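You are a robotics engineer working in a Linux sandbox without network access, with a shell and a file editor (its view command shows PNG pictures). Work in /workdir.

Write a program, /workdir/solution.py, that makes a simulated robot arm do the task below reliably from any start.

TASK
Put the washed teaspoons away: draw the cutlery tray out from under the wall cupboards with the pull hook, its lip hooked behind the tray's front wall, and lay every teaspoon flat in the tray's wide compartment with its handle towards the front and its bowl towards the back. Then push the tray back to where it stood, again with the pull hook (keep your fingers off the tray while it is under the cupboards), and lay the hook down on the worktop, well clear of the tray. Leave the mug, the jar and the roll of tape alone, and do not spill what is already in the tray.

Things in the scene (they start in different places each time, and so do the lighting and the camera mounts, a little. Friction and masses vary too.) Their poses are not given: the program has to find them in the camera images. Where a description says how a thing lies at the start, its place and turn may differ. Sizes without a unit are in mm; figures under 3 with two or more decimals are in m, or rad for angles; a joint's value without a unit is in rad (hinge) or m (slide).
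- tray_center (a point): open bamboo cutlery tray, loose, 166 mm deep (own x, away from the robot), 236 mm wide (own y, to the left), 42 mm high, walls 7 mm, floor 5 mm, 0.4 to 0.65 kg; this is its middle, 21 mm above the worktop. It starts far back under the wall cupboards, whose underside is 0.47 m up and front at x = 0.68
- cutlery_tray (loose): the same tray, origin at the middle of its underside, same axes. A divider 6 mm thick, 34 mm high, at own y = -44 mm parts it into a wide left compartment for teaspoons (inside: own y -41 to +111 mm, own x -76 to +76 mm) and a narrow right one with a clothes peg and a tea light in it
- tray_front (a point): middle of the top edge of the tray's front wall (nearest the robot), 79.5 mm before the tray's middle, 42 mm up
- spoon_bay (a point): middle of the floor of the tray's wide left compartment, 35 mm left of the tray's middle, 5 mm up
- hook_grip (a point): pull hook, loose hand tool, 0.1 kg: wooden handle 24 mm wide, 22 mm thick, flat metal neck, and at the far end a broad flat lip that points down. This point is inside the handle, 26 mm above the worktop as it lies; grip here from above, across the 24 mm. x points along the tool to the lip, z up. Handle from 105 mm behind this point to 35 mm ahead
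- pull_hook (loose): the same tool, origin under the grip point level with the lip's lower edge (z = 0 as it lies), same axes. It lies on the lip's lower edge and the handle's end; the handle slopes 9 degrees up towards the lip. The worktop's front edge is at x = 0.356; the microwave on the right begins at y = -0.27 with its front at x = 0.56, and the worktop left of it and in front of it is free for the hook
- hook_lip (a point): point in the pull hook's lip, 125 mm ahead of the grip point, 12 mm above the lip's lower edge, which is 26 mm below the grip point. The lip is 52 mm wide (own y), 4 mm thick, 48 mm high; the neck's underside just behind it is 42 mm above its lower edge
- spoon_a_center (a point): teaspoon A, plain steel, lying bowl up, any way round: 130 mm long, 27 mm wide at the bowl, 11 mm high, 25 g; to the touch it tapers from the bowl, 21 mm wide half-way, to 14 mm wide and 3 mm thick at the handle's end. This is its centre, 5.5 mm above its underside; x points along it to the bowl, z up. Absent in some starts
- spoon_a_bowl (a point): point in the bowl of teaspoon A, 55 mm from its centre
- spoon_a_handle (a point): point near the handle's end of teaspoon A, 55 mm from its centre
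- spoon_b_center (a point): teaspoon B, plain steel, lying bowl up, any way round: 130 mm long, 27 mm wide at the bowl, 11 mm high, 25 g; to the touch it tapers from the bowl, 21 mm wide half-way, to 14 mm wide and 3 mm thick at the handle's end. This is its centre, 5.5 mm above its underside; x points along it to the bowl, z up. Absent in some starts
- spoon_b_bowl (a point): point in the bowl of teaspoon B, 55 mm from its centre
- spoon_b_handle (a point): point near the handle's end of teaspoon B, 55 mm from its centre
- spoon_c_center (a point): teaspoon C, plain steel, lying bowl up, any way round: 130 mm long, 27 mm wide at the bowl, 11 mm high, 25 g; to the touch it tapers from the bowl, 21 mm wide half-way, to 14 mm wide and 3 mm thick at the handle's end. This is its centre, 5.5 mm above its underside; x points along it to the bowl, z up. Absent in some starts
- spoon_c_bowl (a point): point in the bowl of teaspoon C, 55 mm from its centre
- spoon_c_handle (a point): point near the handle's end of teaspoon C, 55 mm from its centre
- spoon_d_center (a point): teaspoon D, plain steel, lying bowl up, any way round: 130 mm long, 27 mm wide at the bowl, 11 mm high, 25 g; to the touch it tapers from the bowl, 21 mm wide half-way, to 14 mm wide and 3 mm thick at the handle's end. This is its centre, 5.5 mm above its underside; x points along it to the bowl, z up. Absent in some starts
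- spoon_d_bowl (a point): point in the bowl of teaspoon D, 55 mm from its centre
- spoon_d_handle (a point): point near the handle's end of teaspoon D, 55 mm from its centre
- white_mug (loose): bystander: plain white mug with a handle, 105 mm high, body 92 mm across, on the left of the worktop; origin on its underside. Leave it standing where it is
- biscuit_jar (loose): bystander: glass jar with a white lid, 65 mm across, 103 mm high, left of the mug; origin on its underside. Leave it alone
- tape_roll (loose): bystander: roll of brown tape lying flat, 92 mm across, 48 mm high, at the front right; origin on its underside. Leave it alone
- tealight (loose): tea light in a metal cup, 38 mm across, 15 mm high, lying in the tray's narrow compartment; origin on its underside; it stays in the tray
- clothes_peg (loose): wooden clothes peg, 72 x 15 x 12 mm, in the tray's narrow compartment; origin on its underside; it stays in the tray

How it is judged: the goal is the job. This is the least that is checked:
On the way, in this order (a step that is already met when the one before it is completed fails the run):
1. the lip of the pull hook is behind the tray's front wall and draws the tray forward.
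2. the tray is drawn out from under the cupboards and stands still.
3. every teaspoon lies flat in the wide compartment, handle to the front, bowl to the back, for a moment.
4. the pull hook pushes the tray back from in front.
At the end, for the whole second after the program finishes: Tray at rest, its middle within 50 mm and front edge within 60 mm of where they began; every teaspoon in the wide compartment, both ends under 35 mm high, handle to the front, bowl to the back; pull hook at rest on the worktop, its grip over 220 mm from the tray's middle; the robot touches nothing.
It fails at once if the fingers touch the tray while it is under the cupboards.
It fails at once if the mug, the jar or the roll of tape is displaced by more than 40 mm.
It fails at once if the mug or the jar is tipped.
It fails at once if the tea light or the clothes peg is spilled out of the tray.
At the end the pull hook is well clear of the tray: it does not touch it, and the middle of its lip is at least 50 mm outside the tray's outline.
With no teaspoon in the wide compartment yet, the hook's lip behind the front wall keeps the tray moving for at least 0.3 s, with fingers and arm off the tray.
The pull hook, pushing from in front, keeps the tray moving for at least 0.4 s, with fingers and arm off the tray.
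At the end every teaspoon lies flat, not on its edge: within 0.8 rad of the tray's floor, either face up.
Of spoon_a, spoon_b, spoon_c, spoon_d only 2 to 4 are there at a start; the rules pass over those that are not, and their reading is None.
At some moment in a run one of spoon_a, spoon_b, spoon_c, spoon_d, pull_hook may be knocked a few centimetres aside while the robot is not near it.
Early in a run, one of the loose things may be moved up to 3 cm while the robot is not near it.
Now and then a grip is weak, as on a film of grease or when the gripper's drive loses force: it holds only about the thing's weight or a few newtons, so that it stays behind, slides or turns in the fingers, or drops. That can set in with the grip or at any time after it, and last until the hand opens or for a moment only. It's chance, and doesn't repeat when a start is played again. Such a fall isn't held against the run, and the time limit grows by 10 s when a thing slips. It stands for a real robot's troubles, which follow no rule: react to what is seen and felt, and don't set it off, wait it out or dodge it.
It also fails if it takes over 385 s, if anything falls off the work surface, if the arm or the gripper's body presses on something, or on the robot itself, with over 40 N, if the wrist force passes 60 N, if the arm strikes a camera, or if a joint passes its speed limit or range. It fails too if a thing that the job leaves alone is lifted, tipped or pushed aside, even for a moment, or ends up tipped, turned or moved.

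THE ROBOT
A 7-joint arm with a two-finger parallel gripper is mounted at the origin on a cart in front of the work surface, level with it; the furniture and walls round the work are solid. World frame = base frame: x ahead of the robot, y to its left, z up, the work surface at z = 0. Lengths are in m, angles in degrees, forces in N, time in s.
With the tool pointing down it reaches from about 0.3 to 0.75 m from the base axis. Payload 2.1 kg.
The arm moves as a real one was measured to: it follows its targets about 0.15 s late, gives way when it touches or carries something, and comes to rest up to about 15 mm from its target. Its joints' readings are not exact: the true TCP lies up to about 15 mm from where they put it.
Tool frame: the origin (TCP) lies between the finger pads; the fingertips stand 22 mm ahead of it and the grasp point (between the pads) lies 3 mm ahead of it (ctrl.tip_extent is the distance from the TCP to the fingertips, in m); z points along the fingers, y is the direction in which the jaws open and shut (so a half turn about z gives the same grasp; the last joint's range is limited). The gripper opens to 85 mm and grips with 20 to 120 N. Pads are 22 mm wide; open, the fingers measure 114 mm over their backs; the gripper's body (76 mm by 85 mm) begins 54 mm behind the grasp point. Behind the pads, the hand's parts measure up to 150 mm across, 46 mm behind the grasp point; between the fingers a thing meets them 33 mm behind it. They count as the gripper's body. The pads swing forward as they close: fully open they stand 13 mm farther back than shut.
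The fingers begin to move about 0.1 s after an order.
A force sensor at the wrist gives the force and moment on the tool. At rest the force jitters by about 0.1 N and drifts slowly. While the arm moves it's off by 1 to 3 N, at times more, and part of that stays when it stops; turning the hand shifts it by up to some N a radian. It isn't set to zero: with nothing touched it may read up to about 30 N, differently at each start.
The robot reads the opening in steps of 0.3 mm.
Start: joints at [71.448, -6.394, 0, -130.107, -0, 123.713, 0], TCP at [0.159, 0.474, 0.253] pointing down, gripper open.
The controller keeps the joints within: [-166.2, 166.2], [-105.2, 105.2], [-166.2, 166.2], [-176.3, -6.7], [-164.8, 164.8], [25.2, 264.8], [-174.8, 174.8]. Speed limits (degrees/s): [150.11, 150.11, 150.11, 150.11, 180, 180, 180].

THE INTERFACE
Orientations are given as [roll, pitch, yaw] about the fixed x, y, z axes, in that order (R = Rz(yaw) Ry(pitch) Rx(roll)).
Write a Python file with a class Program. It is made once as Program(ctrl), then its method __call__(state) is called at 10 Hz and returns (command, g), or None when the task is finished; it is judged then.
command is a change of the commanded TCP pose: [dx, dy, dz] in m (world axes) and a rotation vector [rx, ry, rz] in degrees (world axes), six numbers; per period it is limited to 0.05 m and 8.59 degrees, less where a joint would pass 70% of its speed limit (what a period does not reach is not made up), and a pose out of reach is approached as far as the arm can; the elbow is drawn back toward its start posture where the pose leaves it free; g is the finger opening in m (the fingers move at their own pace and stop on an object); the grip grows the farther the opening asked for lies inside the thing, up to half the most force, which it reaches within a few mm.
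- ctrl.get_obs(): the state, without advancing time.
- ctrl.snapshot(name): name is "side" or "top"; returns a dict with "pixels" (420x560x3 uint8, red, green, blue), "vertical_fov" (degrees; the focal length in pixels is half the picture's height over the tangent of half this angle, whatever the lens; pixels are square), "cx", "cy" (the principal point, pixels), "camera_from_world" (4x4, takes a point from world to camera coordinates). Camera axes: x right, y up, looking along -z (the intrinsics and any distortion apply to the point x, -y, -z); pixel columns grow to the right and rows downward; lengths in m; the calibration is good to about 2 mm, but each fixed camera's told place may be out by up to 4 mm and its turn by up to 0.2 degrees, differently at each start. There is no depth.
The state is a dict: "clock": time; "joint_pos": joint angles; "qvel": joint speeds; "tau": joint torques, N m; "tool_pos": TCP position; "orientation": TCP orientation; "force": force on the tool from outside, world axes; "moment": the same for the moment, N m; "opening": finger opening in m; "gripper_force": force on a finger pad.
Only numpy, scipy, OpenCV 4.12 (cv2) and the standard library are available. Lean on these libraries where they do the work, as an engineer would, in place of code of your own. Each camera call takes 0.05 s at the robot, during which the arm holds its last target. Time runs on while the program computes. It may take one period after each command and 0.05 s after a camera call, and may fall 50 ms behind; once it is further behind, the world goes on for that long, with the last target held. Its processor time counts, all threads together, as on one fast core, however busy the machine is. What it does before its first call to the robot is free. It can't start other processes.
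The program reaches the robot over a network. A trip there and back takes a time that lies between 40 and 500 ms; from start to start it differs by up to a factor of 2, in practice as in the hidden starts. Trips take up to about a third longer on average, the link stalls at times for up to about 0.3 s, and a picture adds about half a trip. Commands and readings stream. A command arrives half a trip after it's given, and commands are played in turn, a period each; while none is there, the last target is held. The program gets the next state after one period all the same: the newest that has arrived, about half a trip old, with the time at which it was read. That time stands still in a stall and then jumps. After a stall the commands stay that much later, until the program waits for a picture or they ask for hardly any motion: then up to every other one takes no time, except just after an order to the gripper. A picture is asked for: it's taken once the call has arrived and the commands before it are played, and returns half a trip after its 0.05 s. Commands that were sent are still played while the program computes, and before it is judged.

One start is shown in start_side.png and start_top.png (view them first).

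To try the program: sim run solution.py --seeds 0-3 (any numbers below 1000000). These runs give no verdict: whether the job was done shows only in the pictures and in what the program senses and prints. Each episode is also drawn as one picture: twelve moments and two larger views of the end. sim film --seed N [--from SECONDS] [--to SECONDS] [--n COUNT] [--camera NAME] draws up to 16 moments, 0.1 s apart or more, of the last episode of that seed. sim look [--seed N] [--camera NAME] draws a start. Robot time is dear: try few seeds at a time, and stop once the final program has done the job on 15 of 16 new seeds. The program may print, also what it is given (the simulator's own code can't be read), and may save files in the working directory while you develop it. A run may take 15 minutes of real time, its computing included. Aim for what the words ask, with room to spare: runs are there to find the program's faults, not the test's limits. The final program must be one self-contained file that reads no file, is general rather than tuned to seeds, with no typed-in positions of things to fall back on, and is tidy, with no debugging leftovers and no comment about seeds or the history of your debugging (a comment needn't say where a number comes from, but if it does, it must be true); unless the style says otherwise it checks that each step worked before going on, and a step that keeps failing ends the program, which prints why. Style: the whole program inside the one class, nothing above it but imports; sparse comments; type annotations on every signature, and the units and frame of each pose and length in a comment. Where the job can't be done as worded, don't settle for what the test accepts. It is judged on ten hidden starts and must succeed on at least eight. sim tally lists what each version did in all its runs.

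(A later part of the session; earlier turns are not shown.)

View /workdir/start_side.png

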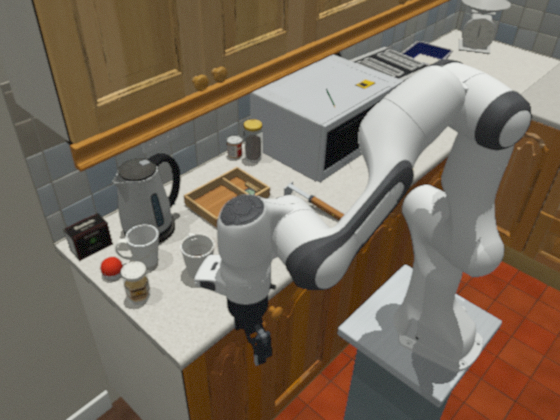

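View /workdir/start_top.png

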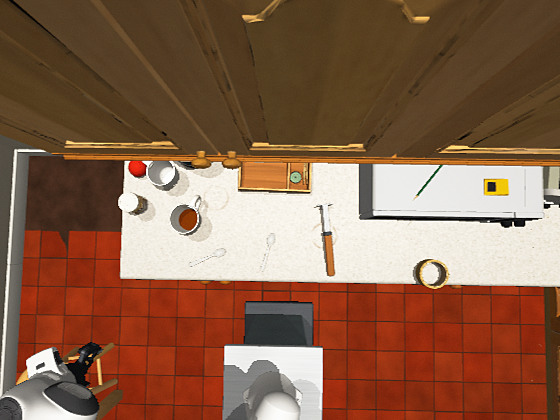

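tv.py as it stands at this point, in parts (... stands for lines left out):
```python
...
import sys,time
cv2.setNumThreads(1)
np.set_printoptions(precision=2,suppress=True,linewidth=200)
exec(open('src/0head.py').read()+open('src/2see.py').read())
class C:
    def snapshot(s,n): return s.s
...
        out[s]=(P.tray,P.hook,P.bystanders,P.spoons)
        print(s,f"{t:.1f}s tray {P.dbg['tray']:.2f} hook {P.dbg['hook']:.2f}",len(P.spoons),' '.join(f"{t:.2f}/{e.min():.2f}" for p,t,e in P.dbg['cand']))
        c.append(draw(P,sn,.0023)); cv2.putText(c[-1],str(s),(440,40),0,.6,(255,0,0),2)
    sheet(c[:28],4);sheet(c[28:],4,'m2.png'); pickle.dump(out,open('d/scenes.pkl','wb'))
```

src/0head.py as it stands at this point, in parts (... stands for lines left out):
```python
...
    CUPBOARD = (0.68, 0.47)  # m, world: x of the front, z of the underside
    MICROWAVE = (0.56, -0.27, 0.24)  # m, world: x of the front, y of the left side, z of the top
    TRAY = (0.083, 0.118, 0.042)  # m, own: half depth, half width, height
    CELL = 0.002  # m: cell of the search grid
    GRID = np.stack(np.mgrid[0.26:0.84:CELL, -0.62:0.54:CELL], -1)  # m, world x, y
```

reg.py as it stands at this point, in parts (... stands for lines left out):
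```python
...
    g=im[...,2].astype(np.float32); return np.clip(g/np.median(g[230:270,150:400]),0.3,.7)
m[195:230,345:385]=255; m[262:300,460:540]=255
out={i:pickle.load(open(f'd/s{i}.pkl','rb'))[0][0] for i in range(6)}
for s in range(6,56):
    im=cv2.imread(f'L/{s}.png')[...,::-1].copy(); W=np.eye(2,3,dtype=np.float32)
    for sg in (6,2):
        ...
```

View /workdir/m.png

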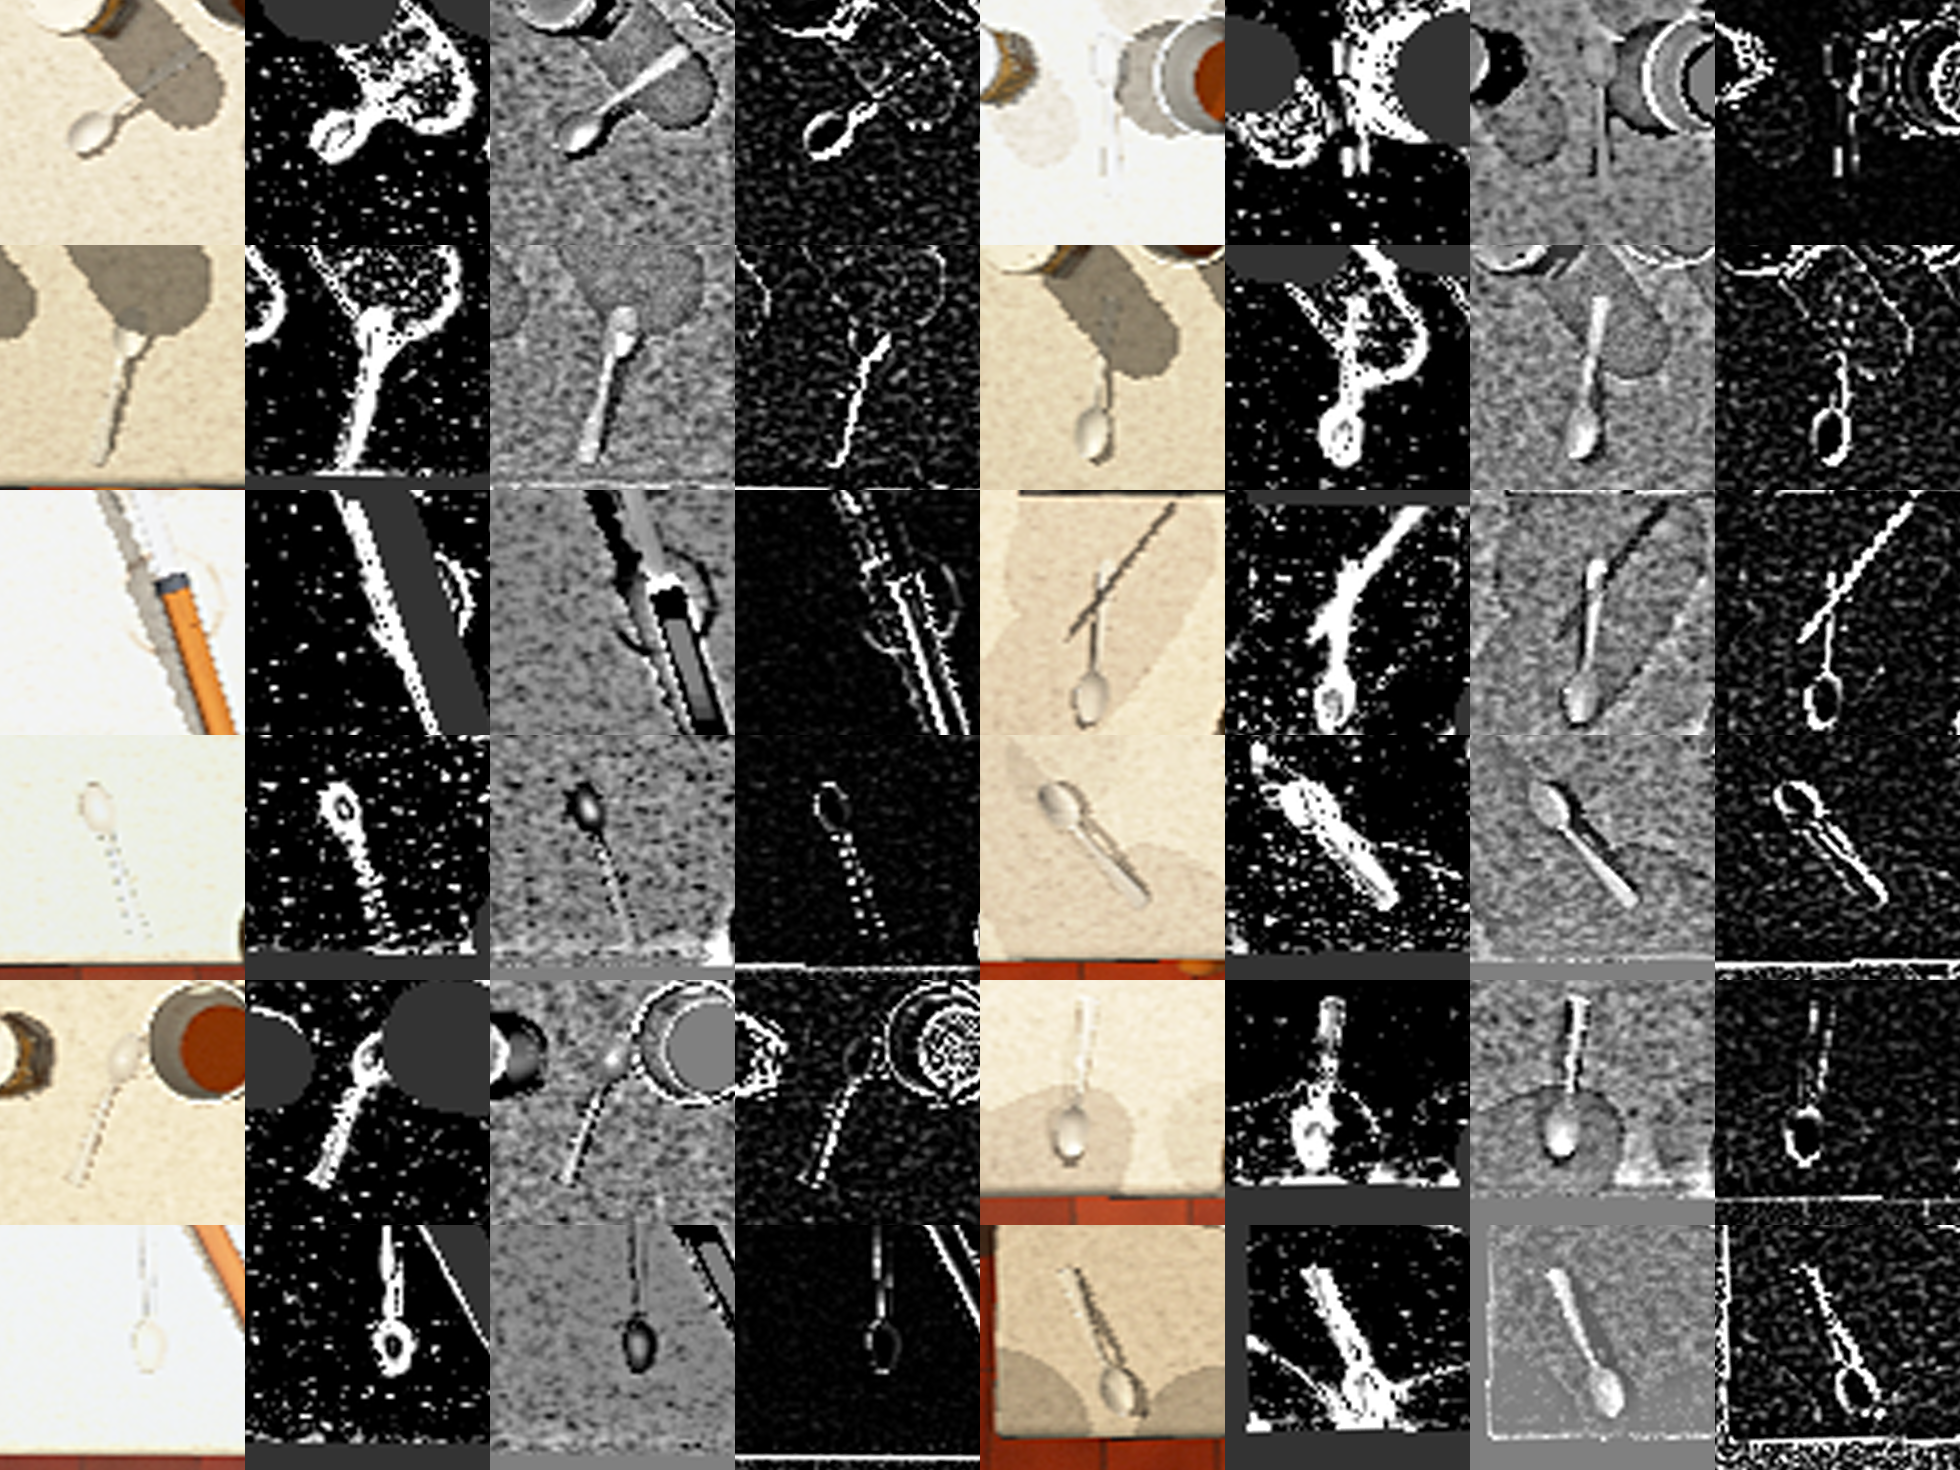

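```bash
cd /workdir; cat > ed.py <<'E'
import re
def sub(f,a,b):
    s=open(f).read(); assert s.count(a)==1,(s.count(a),a); open(f,'w').write(s.replace(a,b))
def fn(f,name,new):
    s=open(f).read(); m=re.search(r'    def %s\(.*?\n\n(?=    (def|@|# ----)|\Z)'%name,s,re.S); assert m,name
    open(f,'w').write(s[:m.start()]+(new.strip('\n')+'\n\n' if new else '')+s[m.end():])
E
cat > p.py <<'E'
from ed import *
f='src/2see.py'
sub('src/0head.py','CELL = 0.002 ','CELL = 0.0025 ')
fn(f,'sample','''
    def sample(self, snap: dict, image: np.ndarray, points: np.ndarray) -> np.ndarray:
        # points: m, world, (rows, columns, 3)
        uv = self.project(snap, points).astype(np.float32)
        return cv2.remap(np.asarray(image, np.float32), uv, None, cv2.INTER_LINEAR)
''')
fn(f,'search','''
    def search(self, snap: dict, feature: np.ndarray, template: Callable, reach: float, z: float,
               yaws: np.ndarray) -> tuple[np.ndarray, np.ndarray]:
        """Best score and yaw in each grid cell of a template (own x, y to weight) at height z, m."""
        flat = self.sample(snap, feature, self.at_height(self.GRID, z))
        best, best_yaw = np.full(flat.shape[:2], -np.inf), np.zeros(flat.shape[:2])
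        n = round(reach / self.CELL)
        flat = cv2.copyMakeBorder(flat, n, n, n, n, cv2.BORDER_CONSTANT)
        patch = np.stack(np.mgrid[-n:n + 1, -n:n + 1], -1) * self.CELL
        for yaw in yaws:
            kernel = template(self.to_own((0, 0, yaw), patch)).astype(np.float32)
            score = cv2.matchTemplate(flat, kernel, cv2.TM_CCORR)
            best_yaw[score > best] = yaw
            best = np.maximum(best, score)
        return best, best_yaw
''')
sub(f,"return -self.sample(snap, feature, self.to_world(trial, own)) @ weights","return -np.vdot(self.sample(snap, feature, self.to_world(trial, own)[None]), weights)")
sub(f,"        simplex = pose +","        feature = feature.astype(np.float32)\n        simplex = pose +")
s=open(f).read(); a=s.index("        # The light top"); b=s.index("        walls = [(np"); open(f,'w').write(s[:a]+s[b:])
sub(f,'''wood = np.clip((snap["warm"] - 0.4) / 0.6, 0, 1)''','''wood = np.clip((snap["warm"] - 0.25) / 0.5, 0, 1)''')
sub(f,"score > 0.6 else","score > 0.55 else")
sub(f,'''        tan = wood * snap["not_red"]
        tape = best(ring(tan, 0.048, 0.038, 0.046) - 0.5 * ring(tan, 0.048, 0.048, 0.056),
                    (y < -0.3) & (x < 0.55))''','''        tan = wood * snap["open"]
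        tape = best(ring(tan, 0.03, 0.037, 0.047) - ring(tan, 0.03, 0.054, 0.062) - ring(tan, 0.03, 0, 0.028),
                    (y < -0.3) & (x > self.EDGE_X) & (x < 0.55))''')
fn(f,'steel_map','''
    def steel_maps(self, snap: dict, tray: np.ndarray, taken: np.ndarray) -> np.ndarray:
        """Two cues: steel is bluer than worktop or wood; overexposed, it keeps a thin dark outline."""
        warm = np.clip(128 + 300 * snap["warm"], 0, 255)
        cool = np.clip((cv2.medianBlur(warm.astype(np.uint8), 15) - warm) / 15, -0.3, 1)
        cool *= snap["warm"] < 0.2
        dark = cv2.morphologyEx(np.log(snap["bright"]), cv2.MORPH_BLACKHAT, np.ones((3, 3)))
        speckle = np.percentile(dark[snap["worktop"]], 75) + 0.004
        line = np.clip((dark / speckle - 1) / 2, 0, 1)
        maps = np.dstack([cool, line])
        maps[taken | ~snap["open"]] = 0.1, 0.2
        grey = np.clip((0.6 - snap["warm"]) / 0.4, 0, 1) * (snap["bright"] > 0.25) * ~snap["green"]
        inner = self.tray_mask(snap, tray, -0.005) & snap["open"]
        maps[inner] = grey[inner][:, None] * [1.3, 0]
        return maps
''')
sub(f,'''        return snap\n''','''        snap["green"] = green > 1.15 * red\n        return snap\n''')
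fn(f,'find_spoons','''
    def find_spoons(self, snap: dict, steel: np.ndarray) -> list[np.ndarray]:
        def template(own: np.ndarray, piece: ArrayLike = 1) -> np.ndarray:
            d = self.spoon_distance(own)
            face = np.interp(d, [-0.002, 0], [1, 0]) * np.where(own[..., 0] > 0.022, 0.6, 1)
            outline = np.interp(d, [-0.002, 0, 0.001, 0.003], [0, 1, 1, 0])
            near = np.interp(d, [0, 0.002, 0.006, 0.009], [0, 1, 1, 0])
            plain = np.interp(d, [-0.006, -0.003, 0.003, 0.006, 0.008, 0.011], [2, 0, 0, 1, 1, 0])
            return np.stack([self.contrast(face * piece, near * piece),
                             self.contrast(outline * piece, plain * piece)], -1)

        own = np.stack(np.mgrid[-0.08:0.082:0.002, -0.026:0.027:0.002], -1).reshape(-1, 2)
        own = self.at_height(own[template(own).any(-1)], 0.007)
        x, y = own[:, 0], own[:, 1]
        pieces = [x < -0.03, (x >= -0.03) & (x < 0.022), (x > 0.022) & (y > 0.003), (x > 0.022) & (y < -0.003)]
        score, yaw = self.search(snap, steel, template, 0.08, 0.007, np.radians(np.arange(-180, 180, 5)))
        score[self.GRID[..., 0] > 0.66] = 0
        spoons = []
        self.dbg["cand"] = []
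        for _ in range(10):
            pose, coarse = self.peak(score, yaw)
            if coarse < 0.27 or len(spoons) == 4:
                break
            score[self.box_distance(self.to_own(pose, self.GRID), (0.05, 0.012)) < 0] = 0
            pose, total = max((self.refine(snap, steel, own, template(own), pose + [0, 0, turn])
                               for turn in (0, np.pi)), key=lambda fit: fit[1])
            seen = self.sample(snap, steel, self.to_world(pose, own)[None])
            each = np.array([np.vdot(seen, template(own, piece)) for piece in pieces])
            self.dbg["cand"].append((pose, total, each))
            if total > 0.36 and each.min() > 0.1:
                spoons.append(pose)
                steel = steel.copy()
                steel[self.box_mask(snap, pose, (-0.065, 0.03), (-0.006, 0.006), (0.007,))] = 0.1
                steel[self.box_mask(snap, pose, (0.027, 0.063), (-0.012, 0.012), (0.007,))] = 0.1
        return spoons
''')
s=open(f).read().replace('steel_map(','steel_maps(');open(f,'w').write(s)
E
python3 p.py; while [ ! -f L/115.png ]; do sleep 3; done; sed -i 's/for s in range(6,56):$/for s in range(6,116):/' reg.py; python3 reg.py
sed -i "s/sheet(c\[:28\],4);sheet(c\[28:\],4,'m2.png')/sheet(c[56:88],4);sheet(c[88:],4,'m2.png')/" tv.py; OMP_NUM_THREADS=1 python3 tv.py | cut -d' ' -f1,2,7-
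```

View /workdir/m.png

View /workdir/m2.png

```text
0 1.6s 2 0.92/0.45 0.64/0.05 0.49/0.00 0.43/0.03 0.12/0.03 0.38/0.15 0.23/0.15 0.22/0.06 0.35/0.10 0.39/-0.04
1 1.5s 4 0.95/-0.06 0.79/0.22 0.77/0.41 0.67/-0.01 0.58/0.13 0.46/0.08 0.45/0.04 0.41/0.25
2 1.6s 4 0.94/0.10 0.78/0.15 0.83/0.11 0.25/0.16 0.53/-0.04 0.10/-0.01 0.51/0.05 0.49/0.34 0.45/0.01 0.43/0.35
3 1.5s 2 0.98/0.31 0.82/-0.18 0.20/0.11 0.59/0.07 0.58/-0.20 0.45/-0.07 0.38/-0.00 0.43/0.08 0.33/0.00 0.55/0.13
4 1.5s 2 0.70/-0.04 0.59/-0.11 0.57/-0.17 0.47/0.02 0.41/0.00 0.38/0.26 0.36/-0.00 0.37/0.23 0.29/0.12 0.19/0.08
5 1.3s 3 0.62/0.18 0.52/-0.17 0.18/0.11 0.45/0.09 0.44/0.23 0.48/-0.05 0.29/-0.01 0.39/0.15 0.24/0.03 0.19/0.06
6 1.4s 2 0.53/-0.02 0.57/0.06 0.47/0.31 0.45/-0.03 0.46/-0.38 0.14/-0.00 0.43/0.09 0.37/0.19 0.33/0.08 0.35/0.05
7 1.4s 3 0.63/-0.64 0.64/0.08 0.58/0.03 0.54/0.03 0.45/0.04 0.47/-0.02 0.44/0.13 0.42/0.32 0.42/0.24 0.41/0.09
8 1.5s 3 0.81/-0.05 0.51/-0.03 0.48/-0.27 0.43/0.26 0.40/0.03 0.41/0.23 0.40/0.24 0.39/-0.10 0.35/0.10 0.34/0.17
9 1.5s 3 0.90/-0.07 0.93/0.10 0.61/0.06 0.58/0.01 0.57/0.09 0.42/0.14 0.47/0.05 0.40/0.26 0.38/0.27 0.36/0.03
10 1.4s 4 0.90/0.30 0.58/0.02 0.58/-0.84 0.58/-0.63 0.54/0.14 0.12/-0.02 0.46/0.38 0.26/0.14 0.40/0.18
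11 1.2s 4 1.07/0.66 1.03/0.72 1.03/0.56 0.96/0.72
12 1.4s 2 0.87/-0.00 0.81/-0.20 0.67/-0.33 0.63/0.10 0.55/0.06 0.53/-0.08 0.48/0.09 0.24/0.13 0.42/0.11 0.22/-0.03
13 1.4s 3 0.78/-0.28 0.75/0.16 0.59/-0.05 0.13/0.12 0.42/0.17 0.45/0.11 0.35/-0.06 0.09/-0.00 0.07/-0.00 0.49/-0.17
14 1.2s 4 1.10/0.23 0.70/0.13 0.13/0.01 0.43/0.36 0.12/0.10 0.40/0.11
15 1.3s 0 0.52/-0.03 0.34/0.01 0.34/0.00 0.32/-0.00 0.36/0.07 0.49/0.01 0.30/0.21 0.35/-0.05
16 1.5s 3 0.62/0.32 0.56/-0.07 0.49/0.15 0.48/0.05 0.50/-0.05 0.35/-0.08 0.42/0.08 0.37/0.13 0.30/-0.02 0.37/0.04
17 1.4s 3 0.94/0.44 0.75/-0.17 0.22/0.12 0.68/0.09 0.46/0.02 0.45/0.16 0.34/0.01 0.41/0.09 0.25/0.17 0.44/0.16
18 1.5s 2 0.96/0.05 0.70/-0.32 0.60/0.05 0.61/-0.40 0.52/0.04 0.45/0.21 0.43/0.00 0.40/-0.03 0.60/0.01 0.40/0.20
19 1.5s 4 0.85/0.22 0.62/-0.16 0.65/-0.45 0.52/-0.12 0.49/0.11 0.10/0.00 0.44/-0.26 0.43/0.22 0.40/0.19
20 1.5s 2 1.39/1.33 1.28/0.86 0.20/0.01 0.15/0.05 0.17/0.08 0.15/0.06 0.20/0.00 0.19/0.06 0.16/0.04 0.17/0.05
21 1.5s 4 0.72/0.19 0.63/0.01 0.63/0.21 0.45/0.17 0.46/0.05 0.41/-0.00 0.11/0.00 0.08/0.00 0.35/-0.13 0.38/0.29
22 1.5s 0 0.67/-0.04 0.67/0.06 0.63/-0.18 0.55/-0.38 0.49/0.05 0.49/0.00 0.48/-0.16 0.44/-0.05 0.44/-0.01 0.50/-0.08
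23 1.5s 2 1.33/1.09 1.10/0.79 0.14/-0.10 0.21/0.10 0.18/0.13 0.18/0.06 0.18/-0.01 0.12/0.00 0.21/0.10 0.13/-0.00
24 1.5s 3 0.55/0.10 0.50/0.09 0.49/0.34 0.43/0.12 0.38/0.04 0.44/0.15 0.35/0.08 0.37/0.03 0.31/0.00 0.33/0.15
25 1.4s 4 1.16/0.98 0.95/0.62 0.23/0.09 0.60/0.26 0.57/0.41
26 1.5s 1 0.52/-0.23 0.44/0.06 0.44/0.08 0.44/-0.00 0.42/0.08 0.41/0.10 0.40/0.05 0.39/0.06 0.38/0.08 0.39/0.05
27 1.6s 4 0.94/0.23 0.72/0.25 0.15/0.08 0.49/0.15 0.43/-0.02 0.12/0.00 0.48/0.00 0.22/-0.02 0.38/0.16
28 1.4s 4 1.01/0.34 0.97/0.62 0.93/0.21 0.91/0.47
29 1.5s 3 0.79/-0.12 0.76/-0.13 0.79/-0.14 0.76/-0.13 0.47/0.06 0.44/0.32 0.42/0.17 0.40/-0.00 0.40/0.14 0.24/-0.00
30 1.4s 4 1.32/0.82 1.26/1.08 1.17/0.75 0.10/-0.02 0.11/-0.02 0.18/0.11 0.51/0.12
31 1.5s 2 0.96/-0.00 0.87/0.08 0.94/0.00 0.84/-0.42 0.69/0.04 0.71/-0.00 0.62/0.12 0.59/-0.05 0.52/0.42 0.46/0.09
32 1.4s 1 0.50/-0.07 0.46/0.12 0.42/0.07 0.31/-0.04 0.30/0.02 0.29/0.00
33 1.4s 4 0.78/0.55 0.77/0.42 0.71/0.31 0.65/0.39
34 1.4s 3 0.79/-0.21 0.75/-0.08 0.66/-0.20 0.57/0.00 0.59/-0.36 0.54/0.11 0.49/0.24 0.29/-0.16 0.44/0.14 0.42/-0.13
35 1.4s 2 0.73/0.07 0.69/-0.29 0.62/-0.27 0.61/-0.03 0.53/-0.57 0.43/0.05 0.43/0.01 0.44/0.14 0.44/0.09 0.42/0.14
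36 1.4s 4 0.86/-0.19 0.71/-0.15 0.64/0.14 0.72/0.02 0.61/0.00 0.56/-0.01 0.51/0.06 0.49/0.40 0.50/0.16 0.46/0.16
37 1.5s 1 0.53/-0.14 0.51/-0.25 0.55/0.02 0.44/0.01 0.42/0.27 0.45/0.09 0.22/0.04 0.41/-0.41 0.36/0.01 0.41/-0.19
38 1.5s 3 0.66/-0.08 0.52/0.06 0.50/-0.00 0.48/0.07 0.44/0.09 0.39/0.05 0.40/0.15 0.38/0.14 0.38/0.15 0.33/0.09
39 1.6s 1 0.58/-0.05 0.54/-0.20 0.45/-0.03 0.43/0.07 0.37/0.01 0.37/0.04 0.38/0.11 0.36/0.07 0.34/0.05 0.43/0.10
40 1.6s 3 0.79/-0.34 0.54/0.03 0.55/0.04 0.47/0.36 0.44/0.06 0.45/0.28 0.32/0.04 0.52/0.37 0.25/0.12 0.24/0.02
41 1.5s 2 0.73/-0.13 0.73/-0.16 0.58/0.09 0.57/-0.04 0.48/0.07 0.51/0.14 0.56/-0.11 0.42/-0.00 0.22/-0.01 0.39/0.19
42 1.6s 3 0.74/-0.14 0.66/0.27 0.54/0.06 0.47/0.08 0.44/0.08 0.45/0.16 0.49/0.10 0.41/-0.18 0.41/0.10 0.34/0.06
43 1.5s 4 0.83/-0.03 0.63/0.06 0.53/-0.21 0.48/0.10 0.44/0.02 0.42/0.15 0.42/0.29 0.39/0.29 0.40/0.19
44 1.3s 4 1.10/0.42 1.08/0.67 0.34/0.16 0.16/-0.04 0.55/0.31 0.53/0.27
45 1.3s 4 1.30/1.01 1.12/0.68 1.02/0.89 1.06/0.69
46 1.5s 3 0.72/-0.72 0.74/-0.43 0.69/-0.10 0.57/0.06 0.53/-0.01 0.50/0.34 0.44/-0.00 0.42/0.13 0.40/0.30 0.40/0.03
47 1.5s 4 1.03/0.26 0.16/0.07 0.23/-0.04 0.40/-0.62 0.37/0.23 0.41/0.31 0.37/0.16
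48 1.5s 2 0.87/-0.04 0.77/-0.10 0.74/0.02 0.64/0.05 0.56/0.11 0.56/-0.12 0.48/0.01 0.46/-0.02 0.45/0.09 0.47/0.34
49 1.4s 4 1.17/0.57 0.87/0.23 0.14/0.04 0.14/0.04 0.39/0.26 0.14/0.04 0.51/0.20
50 1.5s 3 0.94/0.48 0.90/0.20 0.62/0.08 0.12/0.05 0.17/0.08 0.45/0.00 0.49/0.09 0.41/0.25 0.21/0.12 0.12/0.02
51 1.5s 4 0.50/0.00 0.46/0.18 0.42/0.19 0.46/0.27 0.46/-0.17 0.39/0.03 0.37/0.03 0.30/0.06 0.37/0.27
52 1.3s 4 1.32/0.89 1.17/0.73 1.05/0.59 1.02/0.70
53 1.4s 4 1.15/0.72 1.06/0.39 0.94/0.33 0.78/0.28
54 1.5s 3 0.71/-0.08 0.53/0.01 0.50/0.09 0.47/0.04 0.45/0.21 0.44/0.07 0.42/0.02 0.42/0.30 0.34/0.19 0.38/0.14
55 1.6s 3 0.93/0.10 0.63/-0.07 0.66/-0.03 0.50/-0.08 0.55/-0.00 0.45/0.18 0.31/-0.04 0.39/0.13 0.42/0.17 0.27/0.03
56 1.5s 4 1.20/0.70 1.18/0.76 1.18/0.99 0.14/0.05 0.17/-0.12 0.16/0.07 0.23/0.06 0.20/-0.05 0.54/0.29
57 1.3s 4 0.86/-0.01 0.82/0.30 0.73/-0.36 0.69/0.10 0.64/0.14 0.58/0.47
58 1.4s 3 1.33/0.82 1.22/0.85 1.22/0.84 0.16/0.00 0.10/-0.06 0.09/-0.05 0.15/0.06 0.09/0.02 0.14/0.07 0.18/0.10
59 1.6s 2 0.68/-0.33 0.53/0.05 0.53/-0.29 0.50/-0.20 0.51/-0.10 0.46/-0.01 0.43/-0.15 0.40/0.05 0.40/0.27 0.38/0.20
60 1.3s 4 1.09/0.32 1.17/0.80 1.13/0.63 1.01/0.77
61 1.5s 1 0.94/0.04 0.57/-0.01 0.50/-0.44 0.36/0.07 0.37/0.22 0.34/0.10 0.53/-0.00 0.20/0.05 0.19/0.06 0.19/0.03
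62 1.4s 4 0.60/-0.13 0.46/0.25 0.45/0.18 0.50/-0.31 0.43/-0.27 0.39/0.14 0.37/0.21
63 1.4s 4 1.03/0.63 1.00/0.21 0.95/0.37 0.66/0.18
64 1.4s 0 0.43/0.02 0.46/-0.07 0.42/-0.32 0.36/0.00 0.38/0.01 0.36/0.00 0.35/-0.00 0.36/-0.00 0.34/0.00 0.34/-0.01
65 1.4s 4 1.05/0.66 1.08/0.43 0.89/0.55 0.57/0.21
66 1.5s 2 0.80/0.07 0.77/0.20 0.65/0.08 0.18/0.02 0.45/0.00 0.40/0.02 0.51/0.06 0.10/-0.03 0.43/0.05 0.38/0.18
67 1.4s 4 1.02/0.19 0.95/0.28 0.64/0.36 0.62/0.30
68 1.5s 2 1.35/1.02 1.20/1.02 0.27/0.12 0.23/-0.02 0.22/-0.00 0.32/0.14 0.31/0.05 0.18/0.06 0.21/0.07 0.21/0.13
69 1.5s 3 1.04/0.59 0.71/-0.11 0.71/0.03 0.52/0.40 0.15/0.12 0.49/-0.17 0.35/0.01 0.43/0.08 0.40/0.20 0.32/-0.08
70 1.4s 4 1.13/0.90 1.13/0.62 1.12/0.72 1.09/0.53
71 1.5s 2 1.05/0.41 0.71/-0.10 0.65/-0.07 0.63/-0.11 0.11/0.04 0.54/0.03 0.47/0.08 0.47/-0.00 0.46/0.06 0.47/0.38
72 1.6s 2 1.25/0.70 1.23/0.75 0.15/0.03 0.16/0.13 0.09/0.08 0.09/0.00 0.07/-0.00 0.13/0.05 0.08/-0.00 0.10/0.03
73 1.6s 3 1.02/0.40 0.19/0.16 0.60/-0.21 0.48/0.06 0.48/-0.03 0.42/0.07 0.43/0.06 0.43/0.15 0.42/0.29 0.37/0.00
74 1.4s 4 1.41/1.05 1.34/1.00 1.36/1.04 1.37/0.96
75 1.4s 4 0.75/-0.20 0.74/-0.10 0.66/-0.42 0.54/0.20 0.59/0.10 0.48/-0.03 0.50/-0.21 0.48/0.20 0.44/0.36
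76 1.2s 4 1.31/1.00 1.31/1.19 1.33/1.22 1.26/0.87
77 1.3s 4 1.03/0.58 0.95/0.55 0.92/0.52 0.93/0.10 0.57/0.34
78 1.4s 2 0.68/0.53 0.56/0.39 0.32/0.08 0.12/-0.01
79 1.6s 3 1.21/0.70 1.30/0.96 1.15/0.55 0.12/0.04 0.10/-0.03 0.10/0.04 0.09/0.02 0.13/0.08 0.14/0.07 0.10/0.04
80 1.5s 2 1.11/0.51 0.14/0.05 0.45/0.08 0.42/-0.20 0.40/0.10 0.12/0.09 0.40/0.22 0.20/0.07 0.36/0.02 0.13/0.10
81 1.5s 4 1.12/0.69 0.82/-0.12 0.62/-0.17 0.12/0.05 0.57/0.11 0.54/-0.16 0.57/0.12 0.47/0.20
82 1.5s 0 0.38/-0.04 0.40/0.07 0.32/0.06 0.34/0.12 0.29/0.00 0.30/0.08 0.30/0.17 0.28/-0.02 0.29/0.18
83 1.5s 2 0.62/0.03 0.64/-0.32 0.54/0.01 0.44/0.11 0.44/-0.04 0.44/-0.02 0.41/0.29 0.42/0.05 0.38/0.09 0.27/0.07
84 1.5s 4 0.94/-0.11 0.88/0.12 0.66/0.19 0.56/0.12 0.55/0.08 0.10/0.01 0.24/0.08 0.48/0.33
85 1.6s 3 1.21/0.58 1.15/0.69 0.96/0.37 0.13/-0.08 0.13/-0.04 0.15/0.02 0.44/0.06 0.15/-0.00 0.16/0.02 0.41/-0.00
86 1.4s 2 1.30/1.07 1.32/1.00 0.21/0.12 0.19/-0.11 0.17/0.06 0.17/0.05 0.14/0.03 0.16/-0.00 0.13/-0.00 0.13/-0.01
87 1.3s 4 1.30/1.04 1.19/1.10 1.20/0.77 0.36/0.25
88 1.5s 3 1.28/1.08 1.09/0.67 1.04/0.59 0.14/-0.00 0.12/0.09 0.17/0.14 0.14/0.05 0.09/0.02 0.46/-0.09 0.15/0.11
89 1.5s 3 1.05/0.43 0.93/0.36 0.18/0.12 0.10/0.03 0.45/0.15 0.20/0.05 0.32/-0.00 0.14/0.04 0.36/0.24 0.32/0.01
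90 1.4s 4 1.18/0.41 0.69/0.45 0.72/0.00 0.13/0.05 0.33/0.12 0.59/0.23 0.53/0.24
91 1.5s 4 0.76/-0.44 0.75/0.13 0.69/-0.20 0.18/0.08 0.56/-0.08 0.66/0.23 0.45/0.14 0.42/0.20
92 1.5s 2 0.80/-0.03 0.69/-0.12 0.53/0.03 0.50/0.09 0.48/0.04 0.43/0.11 0.42/0.08 0.40/-0.06 0.42/0.01 0.37/0.30
93 1.5s 1 0.45/0.05 0.41/0.10 0.39/0.09 0.34/-0.09 0.15/-0.04 0.32/-0.08 0.32/0.01 0.32/0.09 0.32/0.14 0.32/0.13
94 1.5s 4 1.36/1.08 1.06/0.60 0.26/0.08 0.28/0.17 0.21/0.06 0.18/-0.05 0.53/0.36 0.51/-0.00 0.52/0.30
95 1.4s 0 0.40/-0.06 0.33/0.17 0.36/0.03 0.34/0.08 0.29/-0.05 0.28/0.00 0.36/0.06 0.28/0.02
96 1.5s 3 1.38/1.08 1.23/0.55 1.21/0.94 0.16/-0.04 0.16/-0.07 0.13/0.07 0.12/0.09 0.56/0.08 0.19/0.11 0.51/0.09
97 1.6s 3 1.41/1.23 1.30/1.05 1.33/1.02 0.20/0.03 0.17/0.05 0.14/-0.00 0.26/0.09 0.12/0.07 0.14/-0.00 0.19/0.01
98 1.6s 0 0.83/-0.01 0.59/0.09 0.43/-0.21 0.39/-0.01 0.36/0.01 0.31/0.12 0.34/0.10 0.32/0.11 0.30/0.07 0.31/-0.04
99 1.3s 4 0.81/-0.22 0.57/0.10 0.49/0.36 0.47/0.34 0.25/-0.02 0.43/0.28
100 1.5s 4 0.69/-0.16 0.65/0.55 0.50/0.30 0.50/0.41 0.39/0.21
101 1.4s 4 0.82/-0.03 0.59/0.10 0.57/-0.29 0.66/0.25 0.48/-0.01 0.47/0.07 0.55/0.20 0.48/0.22
102 1.5s 3 0.88/0.38 0.73/0.27 0.16/0.06 0.53/0.36 0.49/0.01 0.14/0.12 0.47/0.00 0.44/0.00 0.43/0.05 0.32/-0.00
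103 1.5s 2 0.47/0.10 0.43/0.07 0.48/-0.14 0.39/0.19 0.40/0.04 0.37/-0.10 0.35/0.24 0.33/-0.05 0.32/-0.01 0.30/-0.03
104 1.6s 3 0.83/0.31 0.82/0.24 0.05/0.00 0.12/-0.08 0.45/0.28 0.15/0.05 0.20/0.02 0.32/0.09 0.13/0.03 0.31/-0.00
105 1.5s 3 0.86/-0.41 0.62/-0.14 0.55/0.01 0.53/-0.01 0.50/-0.39 0.49/0.19 0.49/0.25 0.44/0.11 0.41/-0.03 0.27/0.05
106 1.5s 3 1.29/1.03 1.35/1.02 1.28/1.05 0.20/-0.05 0.14/0.06 0.16/0.00 0.15/0.09 0.20/0.09 0.17/0.11 0.12/-0.06
107 1.5s 4 0.76/0.11 0.71/0.25 0.28/0.05 0.47/0.06 0.46/0.00 0.11/0.04 0.47/0.19 0.34/-0.10 0.34/0.01 0.39/0.16
108 1.5s 2 0.92/0.05 0.84/0.42 0.74/0.06 0.60/0.08 0.08/0.00 0.51/-0.04 0.45/0.26 0.40/0.08 0.13/0.05 0.37/0.00
109 1.5s 4 0.74/-0.17 0.63/0.01 0.66/-0.11 0.55/0.05 0.58/0.14 0.45/0.09 0.48/0.25 0.47/0.23 0.22/0.07 0.42/0.15
110 1.5s 3 1.17/0.88 1.08/0.69 1.08/0.60 0.18/0.02 0.22/0.08 0.16/0.01 0.18/0.09 0.17/0.09 0.16/0.03 0.14/-0.00
111 1.5s 3 1.23/0.96 1.26/1.07 0.27/0.02 0.15/0.00 0.13/0.00 0.17/0.08 0.19/0.04 0.51/0.29 0.16/0.06 0.15/0.00
112 1.4s 4 1.17/0.70 1.10/0.60 1.03/0.32 0.16/0.03 0.16/0.07 0.16/0.10 0.66/0.20
113 1.6s 1 0.83/-0.09 0.58/-0.01 0.58/-0.07 0.42/0.29 0.42/-0.08 0.39/0.03 0.39/-0.00 0.38/-0.05 0.36/0.01 0.33/0.18
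114 1.5s 0 0.50/-0.29 0.39/0.06 0.37/0.03 0.35/0.01 0.35/0.20 0.35/0.04 0.33/0.16 0.31/0.12 0.34/0.15 0.33/0.17
115 1.5s 2 0.53/-0.27 0.46/0.36 0.47/-0.16 0.44/-0.02 0.37/0.11 0.36/-0.21 0.28/0.15 0.30/0.02 0.12/0.04 0.22/0.04
```

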